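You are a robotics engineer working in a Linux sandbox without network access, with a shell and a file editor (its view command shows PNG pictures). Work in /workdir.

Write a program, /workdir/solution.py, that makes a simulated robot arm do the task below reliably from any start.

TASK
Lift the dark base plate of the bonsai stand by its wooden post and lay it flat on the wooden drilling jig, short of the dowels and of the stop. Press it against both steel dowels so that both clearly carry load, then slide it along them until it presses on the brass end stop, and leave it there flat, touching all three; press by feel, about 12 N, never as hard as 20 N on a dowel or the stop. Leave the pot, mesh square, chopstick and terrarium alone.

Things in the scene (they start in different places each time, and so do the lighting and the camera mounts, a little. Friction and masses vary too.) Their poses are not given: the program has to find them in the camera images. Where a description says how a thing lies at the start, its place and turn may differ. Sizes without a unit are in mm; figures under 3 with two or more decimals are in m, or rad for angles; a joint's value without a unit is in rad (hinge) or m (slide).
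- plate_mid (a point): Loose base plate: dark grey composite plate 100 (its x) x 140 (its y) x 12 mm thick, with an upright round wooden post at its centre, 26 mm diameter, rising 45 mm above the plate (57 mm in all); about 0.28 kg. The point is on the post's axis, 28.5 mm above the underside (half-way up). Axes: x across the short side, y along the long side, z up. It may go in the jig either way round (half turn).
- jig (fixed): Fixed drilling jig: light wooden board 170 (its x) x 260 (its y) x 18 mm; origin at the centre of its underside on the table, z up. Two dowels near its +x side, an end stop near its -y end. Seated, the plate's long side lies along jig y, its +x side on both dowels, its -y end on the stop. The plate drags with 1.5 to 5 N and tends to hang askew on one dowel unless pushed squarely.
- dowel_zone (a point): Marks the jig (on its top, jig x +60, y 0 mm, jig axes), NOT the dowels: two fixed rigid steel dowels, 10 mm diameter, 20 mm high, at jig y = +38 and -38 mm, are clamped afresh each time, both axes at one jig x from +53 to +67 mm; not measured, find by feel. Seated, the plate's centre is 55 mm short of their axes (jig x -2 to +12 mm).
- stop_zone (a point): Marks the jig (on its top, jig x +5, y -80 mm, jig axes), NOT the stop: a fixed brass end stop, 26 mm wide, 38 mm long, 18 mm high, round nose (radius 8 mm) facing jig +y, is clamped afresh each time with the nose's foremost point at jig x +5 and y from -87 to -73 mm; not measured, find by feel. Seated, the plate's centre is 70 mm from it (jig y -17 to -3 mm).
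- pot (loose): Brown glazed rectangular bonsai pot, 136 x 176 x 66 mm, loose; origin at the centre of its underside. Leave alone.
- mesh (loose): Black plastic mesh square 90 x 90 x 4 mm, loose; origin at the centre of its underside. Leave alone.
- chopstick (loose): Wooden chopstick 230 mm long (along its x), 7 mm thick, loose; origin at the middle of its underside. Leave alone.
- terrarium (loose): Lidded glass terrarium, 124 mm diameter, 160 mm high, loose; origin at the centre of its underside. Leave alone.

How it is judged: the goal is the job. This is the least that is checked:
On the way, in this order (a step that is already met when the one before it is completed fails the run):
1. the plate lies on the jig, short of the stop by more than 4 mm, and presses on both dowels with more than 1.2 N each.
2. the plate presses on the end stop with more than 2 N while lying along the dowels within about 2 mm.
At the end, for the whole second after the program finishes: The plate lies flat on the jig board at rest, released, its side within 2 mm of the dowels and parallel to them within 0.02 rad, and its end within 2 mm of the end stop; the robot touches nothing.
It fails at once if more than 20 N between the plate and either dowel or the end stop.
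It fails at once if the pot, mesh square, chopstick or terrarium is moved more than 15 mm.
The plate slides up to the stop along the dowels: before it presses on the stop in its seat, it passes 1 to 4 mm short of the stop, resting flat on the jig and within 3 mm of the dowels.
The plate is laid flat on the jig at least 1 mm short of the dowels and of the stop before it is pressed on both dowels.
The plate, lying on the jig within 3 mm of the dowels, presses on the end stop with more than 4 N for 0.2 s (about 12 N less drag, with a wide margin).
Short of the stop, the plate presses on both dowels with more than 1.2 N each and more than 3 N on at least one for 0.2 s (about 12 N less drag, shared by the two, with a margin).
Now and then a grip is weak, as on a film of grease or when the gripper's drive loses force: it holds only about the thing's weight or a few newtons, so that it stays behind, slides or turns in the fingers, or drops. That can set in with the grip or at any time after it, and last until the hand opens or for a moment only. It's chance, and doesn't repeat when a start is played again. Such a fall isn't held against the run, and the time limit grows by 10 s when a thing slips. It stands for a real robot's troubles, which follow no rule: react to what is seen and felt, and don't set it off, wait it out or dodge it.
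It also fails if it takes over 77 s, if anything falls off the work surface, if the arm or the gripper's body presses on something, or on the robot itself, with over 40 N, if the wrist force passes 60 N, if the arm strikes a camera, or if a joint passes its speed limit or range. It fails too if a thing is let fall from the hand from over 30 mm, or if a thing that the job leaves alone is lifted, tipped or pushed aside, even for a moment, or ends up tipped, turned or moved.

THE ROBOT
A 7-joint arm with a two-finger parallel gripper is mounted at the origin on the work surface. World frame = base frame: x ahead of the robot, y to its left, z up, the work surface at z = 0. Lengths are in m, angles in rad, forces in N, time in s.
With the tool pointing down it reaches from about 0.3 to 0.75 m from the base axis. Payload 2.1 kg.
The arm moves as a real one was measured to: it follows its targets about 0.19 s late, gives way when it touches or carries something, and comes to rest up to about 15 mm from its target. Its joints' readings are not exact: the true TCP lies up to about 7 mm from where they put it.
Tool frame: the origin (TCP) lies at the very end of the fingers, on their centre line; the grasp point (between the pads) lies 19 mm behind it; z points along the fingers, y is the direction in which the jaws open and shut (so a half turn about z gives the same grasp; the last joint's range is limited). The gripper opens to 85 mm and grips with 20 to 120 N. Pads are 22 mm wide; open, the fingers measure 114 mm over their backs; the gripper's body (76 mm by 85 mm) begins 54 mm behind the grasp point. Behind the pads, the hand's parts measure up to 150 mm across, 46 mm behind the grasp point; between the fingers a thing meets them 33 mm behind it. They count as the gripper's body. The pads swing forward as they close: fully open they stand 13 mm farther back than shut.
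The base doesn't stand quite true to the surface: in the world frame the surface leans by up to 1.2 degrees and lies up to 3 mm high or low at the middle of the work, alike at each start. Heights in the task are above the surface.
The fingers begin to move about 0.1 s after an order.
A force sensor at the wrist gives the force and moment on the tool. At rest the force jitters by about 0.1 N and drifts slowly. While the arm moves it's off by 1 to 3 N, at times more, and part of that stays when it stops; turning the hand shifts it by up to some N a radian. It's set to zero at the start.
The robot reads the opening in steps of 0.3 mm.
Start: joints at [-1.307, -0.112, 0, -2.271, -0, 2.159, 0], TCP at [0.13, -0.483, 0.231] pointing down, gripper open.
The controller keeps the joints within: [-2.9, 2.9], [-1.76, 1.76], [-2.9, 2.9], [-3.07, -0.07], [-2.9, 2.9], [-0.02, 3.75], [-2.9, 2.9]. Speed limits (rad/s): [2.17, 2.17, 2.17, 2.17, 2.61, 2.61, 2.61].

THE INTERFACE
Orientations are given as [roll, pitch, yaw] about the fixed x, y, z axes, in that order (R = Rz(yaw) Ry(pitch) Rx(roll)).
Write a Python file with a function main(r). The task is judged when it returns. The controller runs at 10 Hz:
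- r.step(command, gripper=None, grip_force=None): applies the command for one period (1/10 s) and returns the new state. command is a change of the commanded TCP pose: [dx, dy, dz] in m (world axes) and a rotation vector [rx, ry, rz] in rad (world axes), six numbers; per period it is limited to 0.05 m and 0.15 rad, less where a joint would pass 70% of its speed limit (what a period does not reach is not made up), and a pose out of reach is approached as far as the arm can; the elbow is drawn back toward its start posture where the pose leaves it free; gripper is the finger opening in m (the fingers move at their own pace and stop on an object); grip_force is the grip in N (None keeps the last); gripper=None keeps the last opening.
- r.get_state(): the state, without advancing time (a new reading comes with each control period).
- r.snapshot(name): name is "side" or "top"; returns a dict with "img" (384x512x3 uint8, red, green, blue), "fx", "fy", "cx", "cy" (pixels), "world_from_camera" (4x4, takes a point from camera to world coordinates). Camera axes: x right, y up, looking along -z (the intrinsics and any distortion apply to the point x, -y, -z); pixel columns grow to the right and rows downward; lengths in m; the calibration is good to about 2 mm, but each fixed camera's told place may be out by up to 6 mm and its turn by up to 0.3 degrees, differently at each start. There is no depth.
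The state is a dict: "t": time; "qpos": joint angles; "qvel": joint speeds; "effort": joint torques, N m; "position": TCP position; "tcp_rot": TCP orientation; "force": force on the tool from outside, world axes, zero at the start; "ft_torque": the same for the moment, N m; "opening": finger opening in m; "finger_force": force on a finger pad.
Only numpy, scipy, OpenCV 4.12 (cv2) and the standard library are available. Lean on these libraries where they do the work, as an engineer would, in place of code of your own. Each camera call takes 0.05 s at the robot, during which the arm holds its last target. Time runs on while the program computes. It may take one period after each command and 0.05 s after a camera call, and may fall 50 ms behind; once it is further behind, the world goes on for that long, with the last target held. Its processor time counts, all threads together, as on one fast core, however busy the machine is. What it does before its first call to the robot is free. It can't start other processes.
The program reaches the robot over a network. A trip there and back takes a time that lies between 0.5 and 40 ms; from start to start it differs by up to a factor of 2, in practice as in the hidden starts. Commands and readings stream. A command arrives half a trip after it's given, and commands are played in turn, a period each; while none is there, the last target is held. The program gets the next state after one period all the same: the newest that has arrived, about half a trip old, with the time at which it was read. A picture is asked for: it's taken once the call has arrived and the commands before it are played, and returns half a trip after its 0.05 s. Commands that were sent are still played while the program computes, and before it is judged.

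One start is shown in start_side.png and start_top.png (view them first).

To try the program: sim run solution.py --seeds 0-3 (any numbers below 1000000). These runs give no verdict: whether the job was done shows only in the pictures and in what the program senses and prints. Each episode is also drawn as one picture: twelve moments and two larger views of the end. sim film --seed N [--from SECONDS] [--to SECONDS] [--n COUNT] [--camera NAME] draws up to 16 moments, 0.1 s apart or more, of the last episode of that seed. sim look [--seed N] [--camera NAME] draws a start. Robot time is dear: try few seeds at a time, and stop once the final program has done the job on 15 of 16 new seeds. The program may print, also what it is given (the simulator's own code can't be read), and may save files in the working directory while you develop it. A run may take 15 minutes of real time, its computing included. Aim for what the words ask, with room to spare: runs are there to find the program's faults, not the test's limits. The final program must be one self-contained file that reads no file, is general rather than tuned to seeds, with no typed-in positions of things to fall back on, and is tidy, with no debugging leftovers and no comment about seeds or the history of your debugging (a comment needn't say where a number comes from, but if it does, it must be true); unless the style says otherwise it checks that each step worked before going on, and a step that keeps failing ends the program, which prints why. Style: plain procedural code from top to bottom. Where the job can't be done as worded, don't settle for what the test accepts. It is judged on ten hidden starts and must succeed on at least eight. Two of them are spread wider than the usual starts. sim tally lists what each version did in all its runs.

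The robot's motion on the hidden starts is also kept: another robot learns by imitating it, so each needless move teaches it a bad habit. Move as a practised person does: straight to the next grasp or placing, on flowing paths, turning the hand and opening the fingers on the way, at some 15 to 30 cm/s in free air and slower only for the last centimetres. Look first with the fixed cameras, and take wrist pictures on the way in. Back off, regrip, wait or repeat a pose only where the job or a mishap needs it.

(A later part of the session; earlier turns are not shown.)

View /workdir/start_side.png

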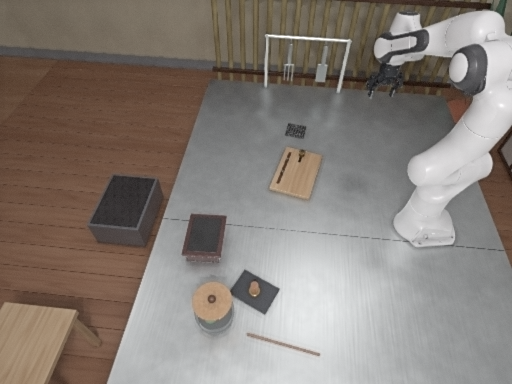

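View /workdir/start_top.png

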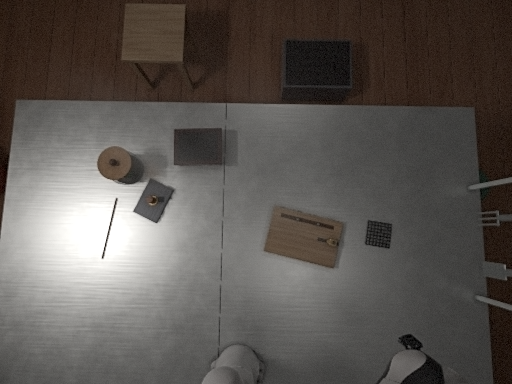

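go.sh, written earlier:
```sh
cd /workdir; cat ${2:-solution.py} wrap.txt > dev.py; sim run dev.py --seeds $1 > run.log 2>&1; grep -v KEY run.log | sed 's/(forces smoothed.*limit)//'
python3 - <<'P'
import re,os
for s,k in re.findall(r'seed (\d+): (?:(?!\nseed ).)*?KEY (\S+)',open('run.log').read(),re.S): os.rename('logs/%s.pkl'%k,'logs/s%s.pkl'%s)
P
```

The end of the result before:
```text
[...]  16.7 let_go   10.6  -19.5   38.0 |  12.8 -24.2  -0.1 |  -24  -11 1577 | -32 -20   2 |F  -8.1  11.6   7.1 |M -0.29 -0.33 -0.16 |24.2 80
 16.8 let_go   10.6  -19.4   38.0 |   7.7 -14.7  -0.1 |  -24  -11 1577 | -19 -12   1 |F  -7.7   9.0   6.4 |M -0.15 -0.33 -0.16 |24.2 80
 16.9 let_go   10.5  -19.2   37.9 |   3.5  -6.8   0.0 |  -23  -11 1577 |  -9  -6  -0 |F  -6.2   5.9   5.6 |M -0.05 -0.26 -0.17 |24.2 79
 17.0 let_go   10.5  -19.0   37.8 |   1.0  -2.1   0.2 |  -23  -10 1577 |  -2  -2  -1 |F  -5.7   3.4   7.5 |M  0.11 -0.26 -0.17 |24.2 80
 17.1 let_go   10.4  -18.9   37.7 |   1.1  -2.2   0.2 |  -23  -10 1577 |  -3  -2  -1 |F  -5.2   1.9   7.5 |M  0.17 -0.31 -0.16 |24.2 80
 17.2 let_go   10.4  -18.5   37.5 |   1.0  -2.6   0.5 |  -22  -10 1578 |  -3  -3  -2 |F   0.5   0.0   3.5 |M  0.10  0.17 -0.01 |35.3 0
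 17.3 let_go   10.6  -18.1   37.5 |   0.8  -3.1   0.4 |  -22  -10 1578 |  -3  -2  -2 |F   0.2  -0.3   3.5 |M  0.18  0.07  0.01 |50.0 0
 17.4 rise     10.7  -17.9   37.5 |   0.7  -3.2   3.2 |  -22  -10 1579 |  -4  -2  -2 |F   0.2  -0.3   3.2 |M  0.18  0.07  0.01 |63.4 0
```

```bash
cd /workdir && cat solution.py; cat go.sh; cat wrap.txt
```

```bash
cd /workdir && sim tally | tail -30; cat summ.py; cat tv.py
```

```text
"""Lay the base plate on the drilling jig and seat it by feel on the dowels and the end stop.

A pose is [x, y, z, tilt about x, tilt about y, yaw] in the world frame; the hand's
pose has zero tilt when it points straight down. A place is [x, y, yaw] on the jig.
"""
import cv2
import numpy as np
from scipy.interpolate import BSpline
from scipy.ndimage import gaussian_filter1d
from scipy.optimize import least_squares, linprog
from scipy.spatial.transform import Rotation

# The things (m, N).
PLATE = np.array([0.100, 0.140, 0.012])
BOARD = np.array([0.170, 0.260, 0.018])
PLATE_WEIGHT = 2.75
POST_TOP = 0.057
DOWEL_X, DOWEL_Y, DOWEL_HEIGHT = 0.060, 0.038, 0.020
STOP_X, STOP_Y = 0.005, -0.080
SEAT_X, SEAT_Y = (-0.002, 0.012), (-0.017, -0.003)  # where the seated plate's centre can be

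# Looking: the grid of the plan views.
CELL = 0.005
MAP_X = np.arange(0.15, 0.95, CELL)
MAP_Y = np.arange(-0.65, 0.65, CELL)

# Moving.
PERIOD = 0.1
SPEED = 0.28
CREEP = 0.02
LEAN = np.array([0.003, -0.015])  # the work surface's tilt about x and y, the same at each start
TRACKING = np.array([0.22, 0.22, 0.22, 0.1, 0.1, 0.12])  # share of the miss made up each period
OPEN = 0.064
GRIP_FORCE = 80.0
GRIP_HEIGHT = 0.027  # fingertips above the plate's underside
TRAVEL_HEIGHT = 0.20  # fingertips, above the terrarium
CARRY_HEIGHT = 0.095  # plate's underside, above the pot
HOP_HEIGHT = 0.06  # plate's underside, above the dowels
LAY_AT = np.array([-0.017, 0.013])  # on the jig: some 15 mm short of the nearest seat each way

# Feeling.
PRESS = 12.0  # push on the dowels, then on the stop
GUIDE = 8.0  # push on the dowels while sliding
BEAR = 6.5  # load on the board, the plate's weight included
SENSOR_HEIGHT = 0.305  # wrist sensor above the held plate's underside
FORCE_GAIN = 0.0006  # m a period for each newton missing
TILT_PER_GIVE = 1.9  # rad the hand tilts for each metre it gives way sideways

ATTEMPTS = 6
LAST_START = 62.0  # s; an attempt begun later would not finish in time


# ---------------------------------------------------------------- geometry

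def wrap(angle, period=2 * np.pi):
    return (angle + period / 2) % period - period / 2


def spin(yaw):
    return Rotation.from_euler("z", yaw).as_matrix()


def attitude(pose):
    return Rotation.from_rotvec([pose[3], pose[4], 0]) * Rotation.from_euler("z", pose[5])


def place_of(pose, jig):
    x, y, _ = (pose[:3] - jig[:3]) @ spin(jig[5])
    return np.array([x, y, wrap(pose[5] - jig[5], np.pi)])


def moved(pose, offset):
    """The pose shifted along its own axes."""
    return np.r_[pose[:3] + attitude(pose).apply(offset), pose[3:]]


def at_height(pose, z):
    return np.r_[pose[:2], z, pose[3:]]


# ---------------------------------------------------------------- looking

def take_picture(r, name, corrections):
    """A picture as two maps, brightness and woodiness, with its corrected camera pose."""
    shot = r.snapshot(name)
    img = shot["img"].astype(np.float32)
    light = np.sqrt(img.sum(axis=2) + 30)
    light = np.minimum(light, cv2.medianBlur(light, 3))  # without the glints on bevels
    return dict(shot, name=name, light=light, wood=img[..., 0] - img[..., 2],
                pose=corrections.get(name, np.eye(4)) @ shot["world_from_camera"])


def sample(shot, key, points):
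    """A map's values where a grid of world points appears."""
    q = ((points - shot["pose"][:3, 3]) @ shot["pose"][:3, :3]).astype(np.float32)
    u = float(shot["cx"]) - float(shot["fx"]) * q[..., 0] / q[..., 2]
    v = float(shot["cy"]) + float(shot["fy"]) * q[..., 1] / q[..., 2]
    return cv2.remap(shot[key], u, v, cv2.INTER_LINEAR, borderMode=cv2.BORDER_REPLICATE)


def plan_views(shots, z):
    """Log brightness and relative woodiness of the plane at height z, averaged over the cameras."""
    x, y = np.meshgrid(MAP_X, MAP_Y, indexing="ij")
    grid = np.dstack([x, y, np.full_like(x, z)])
    light = np.array([sample(shot, "light", grid) for shot in shots]) ** 2
    wood = np.array([sample(shot, "wood", grid) for shot in shots]) / light
    return np.log(light).mean(axis=0), np.clip(wood, -0.05, 0.15).mean(axis=0)


def kernel_grid(radius, yaw=0.0):
    steps = np.arange(-round(radius / CELL), round(radius / CELL) + 1) * CELL
    return np.dstack(np.meshgrid(steps, steps, indexing="ij")) @ spin(yaw)[:2, :2]


def contrast(view, inner, outer):
    return cv2.filter2D(view, -1, (inner / inner.sum() - outer / outer.sum()).astype(np.float32))


def best_rectangle(view, size, weight=1.0, band=0.015):
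    """The flat pose at which a rectangle stands out most from its surroundings."""
    yaws = np.arange(0, np.pi, np.pi / 30)
    scores = []
    for yaw in yaws:
        grid = kernel_grid(np.hypot(*size[:2]) / 2 + 1.5 * band, yaw)
        outside = np.max(abs(grid) - size[:2] / 2, axis=2)
        inner, outer = (np.clip((band / 2 - abs(outside + shift)) / CELL + 0.5, 0, 1)
                        for shift in (band / 2, -band / 2))
        scores.append(contrast(view, inner, outer) * weight)
    k, i, j = np.unravel_index(np.argmax(scores), np.shape(scores))
    return np.array([MAP_X[i], MAP_Y[j], 0, 0, 0, yaws[k]])


def fit_outline(shot, key, sign, size, pose, reach, usable=None):
    """Fit a slab's x, y and yaw to its outline; also the share of the outline that agrees.

    The map `key` times `sign` rises outward across the outline; `usable` picks the points to use.
    """
    points, normals = [], []
    for normal in np.array([[1, 0, 0], [-1, 0, 0], [0, 1, 0], [0, -1, 0]]):
        along = abs(normal[[1, 0, 2]])
        half = along @ size / 2 - 0.008
        for s in np.linspace(-half, half, int(half / 0.002)):
            points.append(normal * size / 2 + s * along)
            normals.append(normal)
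    points, normals = np.array(points), np.array(normals)
    if usable:
        keep = usable(pose[:3] + attitude(pose).apply(points))
        points, normals = points[keep], normals[keep]
    # A face turned to the camera ends at its lower edge, any other at its upper edge.
    eye = attitude(pose).inv().apply(shot["pose"][:3, 3] - pose[:3])
    points[:, 2] = np.where(np.sum(normals * (eye - points), axis=1) > 0, 0, size[2])

    for span in (reach, 0.006):
        turn = attitude(pose).as_matrix()
        outline, outward = points @ turn.T, normals @ turn.T
        steps = np.arange(-span - 0.005, span + 0.0051, 0.0005)
        profiles = sample(shot, key, pose[:3] + outline[:, None] + steps[:, None] * outward[:, None])
        rise = gaussian_filter1d(sign * profiles, 3, axis=1, order=1)[:, 10:-10]
        peak, strength = rise.argmax(axis=1), rise.max(axis=1)
        seen = (peak > 0) & (peak < rise.shape[1] - 1) & (strength > max(0.1, 0.3 * np.median(strength)))
        gaps = steps[10:-10][peak][seen]
        effect = np.c_[outward[:, :2], np.cross(outline, outward)[:, 2]][seen]
        if len(gaps) < 15:
            return pose, 0.0
        fit = least_squares(lambda q: effect @ q - gaps, np.zeros(3), jac=lambda q: effect.copy(),
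                            loss="cauchy", f_scale=0.001, x_scale=[0.01, 0.01, 0.15])
        pose = pose + np.r_[fit.x[:2], 0, 0, 0, fit.x[2]]
    return pose, np.sum(abs(fit.fun) < 0.002) / len(points)


def strip_darkness(shots, jig):
    """How much darker than the wood on both its flanks the dowels' strip is, if the jig lies this way round."""
    x, y = np.meshgrid(DOWEL_X + np.arange(-20, 21) * 0.001, np.linspace(-0.09, 0.09, 40))
    points = jig[:3] + np.dstack([x, y, np.full_like(x, BOARD[2])]) @ spin(jig[5]).T
    across = np.mean([np.log(sample(shot, "light", points)) for shot in shots], axis=(0, 1))
    return np.max(np.minimum(across[:-24], across[24:]) - across[12:-12])


def find_jig(shots):
    """The jig's pose, and a correction for each camera that makes them agree on it."""
    rough = best_rectangle(plan_views(shots, BOARD[2] / 2)[1], BOARD)
    fits = [fit_outline(shot, "wood", -1, BOARD, rough, 0.018) for shot in shots]
    if min(share for _, share in fits) < 0.3:
        return None, {}
    jig = np.mean([pose for pose, _ in fits], axis=0)
    corrections = {}
    for shot, (pose, _) in zip(shots, fits):
        correction = np.eye(4)
        correction[:3, :3] = spin(jig[5] - pose[5])
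        correction[:3, 3] = jig[:3] - correction[:3, :3] @ pose[:3]
        corrections[shot["name"]] = correction
        shot["pose"] = correction @ shot["pose"]
    margin = strip_darkness(shots, jig) - strip_darkness(shots, jig + [0, 0, 0, 0, 0, np.pi])
    if abs(margin) < 0.05:
        return None, {}
    jig[5] = wrap(jig[5] if margin > 0 else jig[5] + np.pi)
    return jig, corrections


def resting_pose(plate, jig):
    """The plate's height and tilt where it lies: as low as table, board, dowels and stop allow."""
    x, y = np.meshgrid(np.linspace(-0.5, 0.5, 21) * PLATE[0], np.linspace(-0.5, 0.5, 29) * PLATE[1])
    under = np.c_[x.ravel(), y.ravel(), np.zeros(x.size)] @ spin(plate[5]).T
    on_jig = ((under + plate[:3] - jig[:3]) @ spin(jig[5]))[:, :2]
    ground = BOARD[2] * np.all(abs(on_jig) < BOARD[:2] / 2 - 0.003, axis=1)
    # Dowels and stop count only where the plate is surely over them, wherever they are clamped.
    for top in ([DOWEL_X + 0.012, DOWEL_Y], [DOWEL_X + 0.012, -DOWEL_Y], [STOP_X, STOP_Y - 0.025]):
        ground[np.linalg.norm(on_jig - top, axis=1) < 0.004] = BOARD[2] + DOWEL_HEIGHT
    if np.ptp(ground) == 0:
        return np.r_[plate[:2], ground[0], 0, 0, plate[5]]
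    plane = linprog([1, 0, 0], A_ub=-np.c_[np.ones(len(under)), under[:, 1], -under[:, 0]], b_ub=-ground,
                    bounds=[(0, None), (-0.5, 0.5), (-0.5, 0.5)]).x
    return np.r_[plate[:2], plane, plate[5]]


def fit_plate(shots, plate, jig):
    """The lying plate's pose from a rough one, or None if too little of its outline shows there."""
    def off_strip(points):
        x, y, _ = ((points - jig[:3]) @ spin(jig[5])).T
        return (abs(x - DOWEL_X) > 0.02) | (abs(y) > 0.1)

    sight = np.mean([shot["pose"][:3, 3] for shot in shots], axis=0) - plate[:3]
    for reach in (0.016, 0.012, 0.008):
        rest = resting_pose(plate, jig)
        rest[:2] += sight[:2] / sight[2] * (rest[2] - plate[2])  # keep its place in the picture
        poses, shares = zip(*(fit_outline(shot, "light", 1, PLATE, rest, reach, off_strip) for shot in shots))
        plate = np.average(poses, axis=0, weights=np.array(shares) ** 4 + 1e-9)
    return plate if max(shares) > 0.35 else None


def find_plate(shots, jig):
    """Search for a dark rectangle with wood at its centre."""
    distance = np.linalg.norm(kernel_grid(0.045), axis=2)
    post = contrast(plan_views(shots, 0.025)[1], distance < 0.018, (distance > 0.03) & (distance < 0.045))
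    rough = best_rectangle(-plan_views(shots, PLATE[2])[0], PLATE, np.clip(post, 0, 0.1))
    return fit_plate(shots, rough, jig)


# ---------------------------------------------------------------- moving

def read_pose(state, near_yaw):
    up = -Rotation.from_euler("xyz", state["tcp_rot"]).as_matrix()[:, 2]
    return np.r_[state["position"], -up[1], up[0], near_yaw + wrap(state["tcp_rot"][2] - near_yaw)]


def send(r, arm, command, gripper=None):
    """Command a pose for one period and take the new readings."""
    turn = (attitude(command) * attitude(arm["command"]).inv()).as_rotvec()
    state = r.step(np.r_[command[:3] - arm["command"][:3], turn], gripper, GRIP_FORCE)
    pose = read_pose(state, command[5])
    arm.update(state=state, command=command, velocity=(pose - arm["pose"]) / PERIOD, pose=pose)
    arm["wrenches"].append(np.r_[state["force"], state["ft_torque"]])


def restart_tracking(arm):
    arm["goals"], arm["miss"] = [arm["pose"]] * 2, np.zeros(6)


def track(r, arm, goal, gripper=None):
    """Step toward a goal. The arm runs two periods late; what it misses beyond that is integrated."""
    send(r, arm, arm["command"] + goal - arm["goals"][-1] + arm["miss"] * TRACKING, gripper)
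    arm["miss"] = arm["goals"][-2] - arm["pose"]
    arm["goals"] = [arm["goals"][-1], goal]


def path(corners, end_speed=0.015, braking=0.18):
    """Poses, one per period, along the polygon through `corners` with its corners rounded."""
    n = len(corners)
    degree = min(2, n - 1)
    knots = np.r_[[0] * degree, np.linspace(0, 1, n - degree + 1), [1] * degree]
    poses = BSpline(knots, np.array(corners), degree)(np.linspace(0, 1, 400))
    steps = np.diff(poses, axis=0)
    lengths = np.maximum(np.linalg.norm(steps[:, :3], axis=1), 0.3 * np.linalg.norm(steps[:, 3:], axis=1)) + 1e-9
    done = np.cumsum(lengths) - lengths / 2
    speeds = np.minimum(np.sqrt(done), np.sqrt(end_speed ** 2 + 2 * braking * (lengths.sum() - done)))
    times = np.r_[0, np.cumsum(lengths / np.minimum(speeds, SPEED))]
    ticks = np.linspace(0, times[-1], int(times[-1] / PERIOD) + 2)[1:]
    return np.array([np.interp(ticks, times, column) for column in poses.T]).T


def crossing(start, end, lead):
    """Corners from above one spot to above another: clear of the base, the turn made on the way."""
    distance = np.linalg.norm(end[:2] - start[:2])
    share = min(lead / max(distance, 1e-6), 0.3)
    leave, middle, arrive = (start + (end - start) * s for s in (share, 0.5, 1 - share))
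    least = min(0.38, np.linalg.norm(start[:2]), np.linalg.norm(end[:2]))
    middle[:2] *= max(1, least / np.linalg.norm(middle[:2]))
    return [start, leave, middle, arrive, end]


def wrist_angle(spot, yaw):
    """Roughly the last joint's angle with the hand over a spot."""
    return np.arctan2(spot[1], spot[0]) - yaw


def choose_grasp(arm, plate, jig):
    """The hand's pose on the post, and the turn that then squares the plate to the jig."""
    grasp = moved(plate + np.r_[0, 0, 0, LEAN, 0], [0, 0, GRIP_HEIGHT])
    turn = wrap(jig[5] - plate[5], np.pi)
    yaws = wrap(plate[5] + arm["jaw_turn"], np.pi) + np.pi * np.arange(-2, 3)
    wrist = np.maximum(abs(wrist_angle(plate, yaws)), abs(wrist_angle(jig, yaws + turn)))
    grasp[5] = yaws[np.argmin(abs(yaws - arm["pose"][5]) + 100 * np.maximum(wrist - 2.6, 0))]
    return grasp, turn


def level_tilt(arm, yaw):
    """The hand's tilt at which the held plate is level."""
    return LEAN + spin(yaw)[:2, :2] @ arm["level"]


def grip_fault(arm):
    """What is wrong with the grip on the post, if anything."""
    if abs(arm["state"]["opening"] - arm["grip_opening"]) > 0.0015:
        return "the post slipped in the fingers"
    if arm["state"]["finger_force"] < GRIP_FORCE / 3:
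        return "the grip lost its force"
    return None


def let_go(r, arm):
    """Take any load off the soft arm so that it does not spring, then open the fingers."""
    if arm["touching"]:
        loaded, relaxed = arm["command"], arm["pose"]
        for share in (0.25, 0.55, 0.8, 0.95):
            send(r, arm, loaded + share * (relaxed - loaded))
    for _ in range(10):
        send(r, arm, arm["command"], OPEN)
        if arm["state"]["opening"] > 0.045:
            break
    arm["touching"] = False
    restart_tracking(arm)


def rise(r, arm, z):
    """Go straight up to a height with the fingers open."""
    start = arm["goals"][-1]
    for goal in path([start, at_height(start, max(z, start[2]))], braking=0.5):
        track(r, arm, goal, OPEN)


# ---------------------------------------------------------------- feeling

def felt(arm, jig):
    """Force and moment on the plate about the middle of its underside, in jig axes."""
    force, moment = (arm["wrenches"][-1] - arm["zero"]).reshape(2, 3)
    lever = attitude(arm["pose"]).apply([0, 0, -SENSOR_HEIGHT])
    return force @ spin(jig[5]), (moment - np.cross(lever, force)) @ spin(jig[5])


def is_still(arm):
    return np.linalg.norm(arm["velocity"][:2]) < 0.004


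def flatten(arm, jig):
    """Yield a little to the board's tipping moment, so that the plate comes to bear on its whole underside."""
    force, moment = felt(arm, jig)
    if force[2] > PLATE_WEIGHT:
        arm["level"] += np.clip(0.004 * moment @ spin(arm["pose"][5] - jig[5]), -0.0015, 0.0015)[:2]


def press(r, arm, jig, on_dowels, on_stop, speeds, turn):
    """One period of force control toward dowels, stop and board, with the plate kept level."""
    force = felt(arm, jig)[0]
    # At rest, friction on the dowels carries part of the downward load, so more of it is allowed.
    bear = np.clip(force[2], BEAR, 2 * BEAR) if is_still(arm) else BEAR
    limits = np.r_[speeds, CREEP / 2] * PERIOD
    shift = np.clip(FORCE_GAIN * (force - [-on_dowels, on_stop, bear]), -limits, limits)
    command = arm["command"] + np.r_[spin(jig[5]) @ shift, 0, 0, np.clip(turn, -0.015, 0.015)]
    # The soft wrist tilts with the load; lean against that, and against what tilt remains.
    give = (command - arm["pose"] - 2 * PERIOD * arm["velocity"])[:2]
    level = level_tilt(arm, command[5])
    lean = level + TILT_PER_GIVE * np.array([give[1], -give[0]]) + 1.5 * (level - arm["pose"][3:5])
    command[3:5] += 0.3 * (lean - command[3:5])
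    send(r, arm, command)


def held_place(arm, jig):
    return place_of(arm["pose"] + arm["hold"], jig)


def imbalance(arm, jig):
    """Moment on the plate about the point midway between the dowels; zero when they share the load."""
    force, moment = felt(arm, jig)
    return moment[2] - held_place(arm, jig)[1] * force[0] - PLATE[0] / 4 * force[1]


def slip_fault(arm):
    if arm["pose"][2] + arm["hold"][2] < BOARD[2] - 0.004:
        return "the fingers slid down the post"
    return grip_fault(arm)


# ---------------------------------------------------------------- the steps; each returns a fault or None

def grip_post(r, arm, grasp):
    """Bring the open hand down round the post and close it."""
    start = arm["goals"][-1]
    offset = (grasp[:3] - start[:3]) @ spin(start[5])
    if abs(offset[0]) < 0.05 and abs(offset[1]) < 0.012 and abs(offset[2]) < POST_TOP - GRIP_HEIGHT:
        corners = [start, grasp]  # the post is already in line with the open jaws
    else:
        far = np.linalg.norm(offset[:2]) > 0.15
        height = TRAVEL_HEIGHT if far else grasp[2] + 0.08
        corners = crossing(at_height(start, max(start[2], height)), at_height(grasp, height), 0.15)
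        corners = [start] + corners + [moved(grasp, [0, 0, 0.04]), grasp]
    for goal in path(corners):
        track(r, arm, goal, OPEN)
        if np.linalg.norm(arm["wrenches"][-1][:3] - np.median(arm["wrenches"][-10:], axis=0)[:3]) > 10:
            arm["touching"] = True
            return "the hand met something on its way to the post"
    for _ in range(8):
        track(r, arm, grasp)
        if np.all(abs(arm["pose"] - grasp)[:3] < [0.003, 0.003, 0.006]):
            break
    track(r, arm, grasp, 0.0)
    track(r, arm, grasp)
    arm["zero"] = np.mean(arm["wrenches"][-3:], axis=0) - [0, 0, PLATE_WEIGHT, 0, 0, 0]
    for _ in range(12):
        before = arm["state"]["opening"]
        send(r, arm, arm["command"])
        if arm["state"]["opening"] < 0.04 and abs(arm["state"]["opening"] - before) < 0.0005:
            break
    arm["grip_opening"] = arm["state"]["opening"]
    # The pads square the post to the hand, except about the jaws' own axis.
    arm["level"] = np.array([0, (arm["pose"] - grasp)[3:5] @ spin(grasp[5])[:2, 1]])
    restart_tracking(arm)
    if not 0.023 < arm["grip_opening"] < 0.029:
        arm["jaw_turn"] += np.pi / 2  # closing the other way takes up the miss
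        return "the fingers did not close squarely on the post"
    return grip_fault(arm)


def put_back(r, arm, start):
    """Break off a lift whose grip is failing, and lower the plate to where it lay."""
    fault = grip_fault(arm)
    for goal in list(path([arm["goals"][-1], start], braking=0.5)) + [start] * 2:
        if arm["state"]["opening"] < 0.02:
            return fault
        track(r, arm, goal)
    arm["touching"] = True
    return fault


def lay_on_jig(r, arm, plate, jig, turn):
    """Carry the plate over and lower it, short of dowels and stop, until the board is felt."""
    start = arm["goals"][-1]
    held = start[2] - plate[2]
    yaw = start[5] + turn
    laid = np.r_[moved(jig, np.r_[LAY_AT, BOARD[2] + held])[:3], level_tilt(arm, yaw), yaw]
    laid[2] += np.cross(np.r_[LEAN, 0], laid[:3] - start[:3])[2]
    height = held + (CARRY_HEIGHT if np.linalg.norm(laid[:2] - start[:2]) > 0.08 else HOP_HEIGHT)
    corners = crossing(at_height(start, height), at_height(laid, height), 0.1)
    corners = [start, at_height(start, start[2] + 0.02)] + corners
    goals = path(corners + [at_height(laid, laid[2] + 0.025), at_height(laid, laid[2] + 0.005)], CREEP)
    creep = [at_height(laid, laid[2] + z) for z in np.arange(0.003, -0.02, -CREEP * PERIOD)]
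    for goal in list(goals) + creep:
        lowering = np.linalg.norm(goal[:2] - laid[:2]) < 0.02 and goal[2] < arm["goals"][0][2]
        track(r, arm, goal)
        if arm["state"]["opening"] < 0.02:
            return "the plate slipped out of the fingers"
        if grip_fault(arm) and np.linalg.norm(goal[:2] - start[:2]) < 0.005:
            return put_back(r, arm, start)
        zero = np.median(arm["wrenches"][-9:-2], axis=0)
        above = arm["pose"][2] - laid[2]
        support = arm["wrenches"][-1][2] - zero[2]
        if lowering and above < POST_TOP - GRIP_HEIGHT and support > (2.0 if above < 0.012 else 3.5):
            arm["zero"], arm["touching"] = zero, True
            return "the plate has sunk in the fingers" if above > 0.008 else grip_fault(arm)
    arm["touching"] = True
    return "the board was not felt under the plate"


def press_on_dowels(r, arm, jig):
    """Push the plate across to the dowels, turning it until both carry the load."""
    good = 0
    for _ in range(80):
        load = -felt(arm, jig)[0][0]
        x, _, yaw = held_place(arm, jig)
        uneven = imbalance(arm, jig)
        touching = load > 5.5 and x > SEAT_X[0] - 0.012
        still = is_still(arm)
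        good = good + 1 if touching and still and load > PRESS - 1.5 and abs(uneven) < 0.15 else 0
        if good >= 4:
            return None
        if x > SEAT_X[1] + 0.010:
            return "no dowels were felt where they should be"
        if not touching:
            flatten(arm, jig)
        press(r, arm, jig, PRESS, 0, [0.03 if still else CREEP, 0], 0.018 * uneven if touching else -0.2 * yaw)
        if slip_fault(arm):
            return slip_fault(arm)
    return "the plate would not bear evenly on both dowels"


def slide_to_stop(r, arm, jig):
    """Slide the plate along the dowels until it presses on the stop."""
    good, drags = 0, []
    for _ in range(80):
        force = felt(arm, jig)[0]
        y = held_place(arm, jig)[1]
        sliding = not is_still(arm)
        if sliding:
            drags.append(force[1])
            flatten(arm, jig)
        push = np.clip(np.median(drags) + 7, PRESS, PRESS + 2.5) if drags else PRESS
        good = good + 1 if not sliding and force[1] > push - 1.5 and -force[0] > GUIDE - 3 else 0
        if good >= 4:
            return None if y < SEAT_Y[1] + 0.008 else "the plate jammed short of the stop"
        if y < SEAT_Y[0] - 0.010:
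            return "no stop was felt where it should be"
        turn = 0.012 * imbalance(arm, jig) if sliding else 0
        # Ask for less while the arm's wound-up give is running out, to keep the slide steady.
        speed = max(0.024 - 0.75 * np.linalg.norm(arm["velocity"][:2]), 0.001)
        press(r, arm, jig, GUIDE, push, [0.01, speed], turn)
        if slip_fault(arm):
            return slip_fault(arm)
    return "the plate would not press on the stop"


# ---------------------------------------------------------------- the job

def lies_ready(plate, jig, progress):
    """Whether the plate lies flat on the board at a place from which pressing and sliding can go on."""
    x, y, yaw = place_of(plate, jig)
    most_x = SEAT_X[1] + 0.005 if "laid" in progress else SEAT_X[0] - 0.004
    least_y = SEAT_Y[0] - 0.008 if "pressed" in progress else SEAT_Y[1] + 0.005
    return (abs(plate[2] - BOARD[2]) < 0.001 and abs(yaw) < 0.2
            and -0.04 < x < most_x and least_y < y < DOWEL_Y - 0.011)


def lies_seated(plate, jig):
    x, y, yaw = place_of(plate, jig)
    return abs(x - np.mean(SEAT_X)) < 0.013 and abs(y - np.mean(SEAT_Y)) < 0.015 and abs(yaw) < 0.06


def seat_plate(r, arm, plate, jig, corrections, progress):
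    """One attempt, from the plate lying at `plate` to its lying seated with the hand clear."""
    grasp, turn = choose_grasp(arm, plate, jig)
    ready = lies_ready(plate, jig, progress)
    fault = grip_post(r, arm, grasp)
    if not fault and not ready:
        progress.clear()
        fault = lay_on_jig(r, arm, plate, jig, turn)
    if fault:
        return fault

    arm["touching"] = True
    expected = np.r_[arm["pose"][:2], BOARD[2], 0, 0, plate[5] + arm["pose"][5] - grasp[5]]
    plate = fit_plate([take_picture(r, "side", corrections)], expected, jig)
    if plate is None or not lies_ready(plate, jig, progress):
        return "the plate is not seen lying short of the dowels and the stop"
    if abs(plate[5] - expected[5]) < 0.06:
        plate[5] = expected[5]  # the half-hidden outline shows only a large turn in the fingers
    arm["hold"] = plate - arm["pose"]
    progress.add("laid")

    fault = press_on_dowels(r, arm, jig)
    if fault:
        return fault
    progress.add("pressed")
    fault = slide_to_stop(r, arm, jig)
    if fault:
        return fault

    expected = arm["pose"] + arm["hold"]
    let_go(r, arm)
    rise(r, arm, BOARD[2] + 0.12)
    plate = fit_plate([take_picture(r, "side", corrections)], expected, jig)
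    if plate is None or not lies_seated(plate, jig):
        return "the released plate is not seen in its seat"
    return None


def find_again(r, arm, jig, corrections, home):
    """Look for the plate after a mishap; if the arm hides it, draw back and use both cameras."""
    plate = find_plate([take_picture(r, "side", corrections)], jig)
    if plate is None:
        start = arm["goals"][-1]
        aside = np.r_[home[:5], start[5] + wrist_angle(home, start[5]) - wrist_angle(start, start[5])]
        for goal in path([start] + crossing(at_height(start, TRAVEL_HEIGHT), aside, 0.1), braking=0.5):
            track(r, arm, goal)
        plate = find_plate([take_picture(r, name, corrections) for name in ("top", "side")], jig)
    return plate


def main(r):
    shots = [take_picture(r, name, {}) for name in ("top", "side")]
    jig, corrections = find_jig(shots)
    if jig is None:
        print("Stopped: the jig was not found in the pictures.")
        return
    plate = find_plate(shots, jig)

    state = r.get_state()
    home = read_pose(state, 0.0)
    arm = dict(state=state, pose=home, command=home, wrenches=[], touching=False,
               jaw_turn=np.pi / 2)  # the jaws close across the plate's short side
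    restart_tracking(arm)
    progress = set()
    for attempt in range(1, ATTEMPTS + 1):
        if plate is None:
            print("Stopped: the plate was not found in the pictures.")
            return
        fault = seat_plate(r, arm, plate, jig, corrections, progress)
        if fault is None:
            print("Done: the plate lies against both dowels and the stop.")
            return
        print(f"Attempt {attempt} failed at {arm['state']['t']:.1f} s: {fault}.")
        let_go(r, arm)
        if attempt == ATTEMPTS or arm["state"]["t"] > LAST_START:
            break
        plate = find_again(r, arm, jig, corrections, home)
    rise(r, arm, TRAVEL_HEIGHT)
    print(f"Stopped: out of attempts or time; last, {fault}.")
cd /workdir; cat ${2:-solution.py} wrap.txt > dev.py; sim run dev.py --seeds $1 > run.log 2>&1; grep -v KEY run.log | sed 's/(forces smoothed.*limit)//'
python3 - <<'P'
import re,os
for s,k in re.findall(r'seed (\d+): (?:(?!\nseed ).)*?KEY (\S+)',open('run.log').read(),re.S): os.rename('logs/%s.pkl'%k,'logs/s%s.pkl'%s)
P


_main=main
def main(r):
    import pickle,sys
    LOG=[];SH=[];J={}
    class W:
        def get_state(s): return r.get_state()
        def snapshot(s,n):
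            x=r.snapshot(n);SH.append((n,r.get_state(),x));return x
        def step(s,c,g=None,f=None):
            st=r.step(c,g,f);fr=sys._getframe(1);cmd=fr.f_locals['command'];zero=fr.f_locals['arm'].get('zero',np.zeros(6))
            fr=fr.f_back
            while fr.f_code.co_name in('track','press','send'):fr=fr.f_back
            tag=fr.f_code.co_name
            while fr:
                if 'jig' in fr.f_locals: J['b']=fr.f_locals['jig'][[0,1,5]]
                fr=fr.f_back
            LOG.append(dict(st,cp=cmd[:3].copy(),cR=(attitude(cmd)*Rotation.from_euler('x',np.pi)).as_euler('xyz'),tag=tag,zero=zero));return st
    try:_main(W())
    finally:
        key='%.5f'%SH[0][2]['world_from_camera'][0][3];print('KEY',key)
        pickle.dump(dict(log=LOG,sh=SH,b=J.get('b')),open('/workdir/logs/%s.pkl'%key,'wb'))
```

```text
versions 1-4: 110 runs
version 5, dev.py: 3 runs, on seeds 0-2; peak wrist force 16 N, highest fall 0 mm, largest shift of a thing to be left alone 0 mm
version 6, dev.py: 6 runs, on seeds 5-10; peak wrist force 16 N, highest fall 0 mm, largest shift of a thing to be left alone 0 mm
version 7, dev.py: 1 runs, on seeds 11; peak wrist force 19 N, highest fall 63 mm, largest shift of a thing to be left alone 0 mm
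version 8, dev.py: 1 runs, on seeds 12; peak wrist force 16 N, highest fall 0 mm, largest shift of a thing to be left alone 0 mm
version 9, dev.py: 1 runs, on seeds 13; peak wrist force 15 N, highest fall 64 mm, largest shift of a thing to be left alone 0 mm
version 10, dev.py: 1 runs, on seeds 14; peak wrist force 16 N, highest fall 0 mm, largest shift of a thing to be left alone 0 mm
version 11, dev.py: 1 runs, on seeds 15; peak wrist force 19 N, highest fall 22 mm, largest shift of a thing to be left alone 0 mm
version 12, dev.py: 1 runs, on seeds 16; peak wrist force 15 N, highest fall 0 mm, largest shift of a thing to be left alone 0 mm
version 13, dev.py: 16 runs, on seeds 100-115; peak wrist force 19 N, highest fall 0 mm, largest shift of a thing to be left alone 0 mm
version 14, dev.py: 8 runs, on seeds 200-207; peak wrist force 19 N, highest fall 2 mm, largest shift of a thing to be left alone 0 mm
version 15, dev.py: 13 runs, on seeds 207,300-311; peak wrist force 19 N, highest fall 0 mm, largest shift of a thing to be left alone 0 mm
version 16, dev.py: 2 runs, on seeds 302-303; peak wrist force 18 N, highest fall 0 mm, largest shift of a thing to be left alone 0 mm
The program as it stands hasn't run.
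import pickle,sys,numpy as np
from scipy.spatial.transform import Rotation as Ro
for sd in sys.argv[1:]:
    d=pickle.load(open('logs/s%s.pkl'%sd,'rb'));J=Ro.from_euler('z',d['b'][2]).as_matrix();o=np.r_[d['b'][:2],0]
    rows=[];tags=[]
    for s in d['log']:
        R=Ro.from_euler('xyz',s['tcp_rot']).as_matrix();z=-R[:,2]@J
        F=s['force']-s['zero'][:3];M=s['ft_torque']-s['zero'][3:]-np.cross(R[:,2]*.305,F)
        rows.append(np.r_[s['t'],(s['position']-o)@J*1e3,-z[1]*1e3,z[0]*1e3,((s['tcp_rot'][2]-d['b'][2])%np.pi-np.pi/2)*1e3,F@J,M@J,s['opening']*1e3]);tags.append(s['tag'][:5])
    A=np.array(rows);tags=np.array(tags);P=A[tags=='press'];S=A[tags=='slide'];G=A[tags=='grip_'];L=A[tags=='lay_o']
    if not len(S):print(sd,'no slide');continue
    dr=P[(P[:,7]>-4.5)][-4:];mv=S[1:][np.diff(S[:,2])<-.5]
    f=lambda v,p=1:' '.join('%5.*f'%(p,x) for x in v)
    print('%4s T'%sd,f([G[-1,0],P[0,0],S[0,0],S[-1,0]]),'|dz %4.1f'%(P[2,3]-G[-1,3]-18),'|drag tilt',f(dr[:,4:6].mean(0),0),'M',f(dr[:,10:12].mean(0),2),'F %.1f'%dr[:,7].mean(),'|press',f(P[-1,1:3],0),f(P[-1,4:7],0),'Fmax %.1f Mz %.2f'%(-P[:,7].min(),P[-1,12]),'|slide n%d'%len(mv),'Fx>%.1f Fz>%.1f drag %.1f'%(-mv[:,7].max(),mv[:,9].min(),np.median(mv[:,8])),'cop',f(mv[-5:,10:12].mean(0)/mv[-5:,9].mean()*1e3,0),'v %.1f'%-np.diff(mv[-4:,2]).min(),'|stop',f(S[-1,1:3],0),f(S[-1,4:7],0),'Fy %.1f dz %.1f'%(S[:,8].max(),np.ptp(np.r_[P[3:,3],S[:,3]])))
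import pickle,sys,cv2,numpy as np
import solution
from solution import *
import rect
np.set_printoptions(precision=1,suppress=True,linewidth=200)
class R:
    def snapshot(s,n): return cur
_f=fit_outline
def spy(*a):
    global share
    p,share=_f(*a);return p,share
solution.fit_outline=spy
rows=[]
for sd in sys.argv[1:]:
    d=pickle.load(open('logs/s%s.pkl'%sd,'rb'));sh=[]
    for n,st,cur in d['sh'][:2]: sh.append(take_picture(R(),n,{}))
    jig,c=find_jig(sh);row=[]
    for n,st,cur in d['sh'][2:]:
        s=take_picture(R(),n,c);p0=np.r_[st['position'][:2],.018,0,0,jig[5]]
        pl=fit_plate([s],p0,jig);s1=share;p=find_plate([s],jig)
        f=lambda p:None if p is None else np.r_[place_of(p,jig),p[2:5]]*1e3
        print(sd,n,'%.1f'%st['t'],'local',f(pl),'%.2f'%s1,'global',f(p),'%.2f'%share,'tcp',place_of(p0,jig)[:2]*1e3)
        if p is None:p=p0
        cam=dict(cur,world_from_camera=s['pose'])
        u,v=np.int32(rect.proj(cam,p[:3]));im=cv2.resize(cur['img'][v-32:v+32,u-32:u+32],None,fx=4,fy=4,interpolation=cv2.INTER_CUBIC)
        cs=np.array([moved(p,np.array(a)*PLATE)[:3] for a in([.5,.5,1],[.5,-.5,1],[-.5,-.5,1],[-.5,.5,1])])
        cv2.polylines(im,[np.int32((rect.proj(cam,cs)-[u-32,v-32]+.5)*4)],True,(0,255,0));cv2.putText(im,'%s %.1f'%(sd,st['t']),(3,15),0,.5,(255,255,0));row.append(im)
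    rows+=row
while len(rows)%6:rows.append(rows[0]*0)
cv2.imwrite('pics/r.png',np.vstack([np.hstack(rows[i:i+6]) for i in range(0,len(rows),6)])[:,:,::-1])
```

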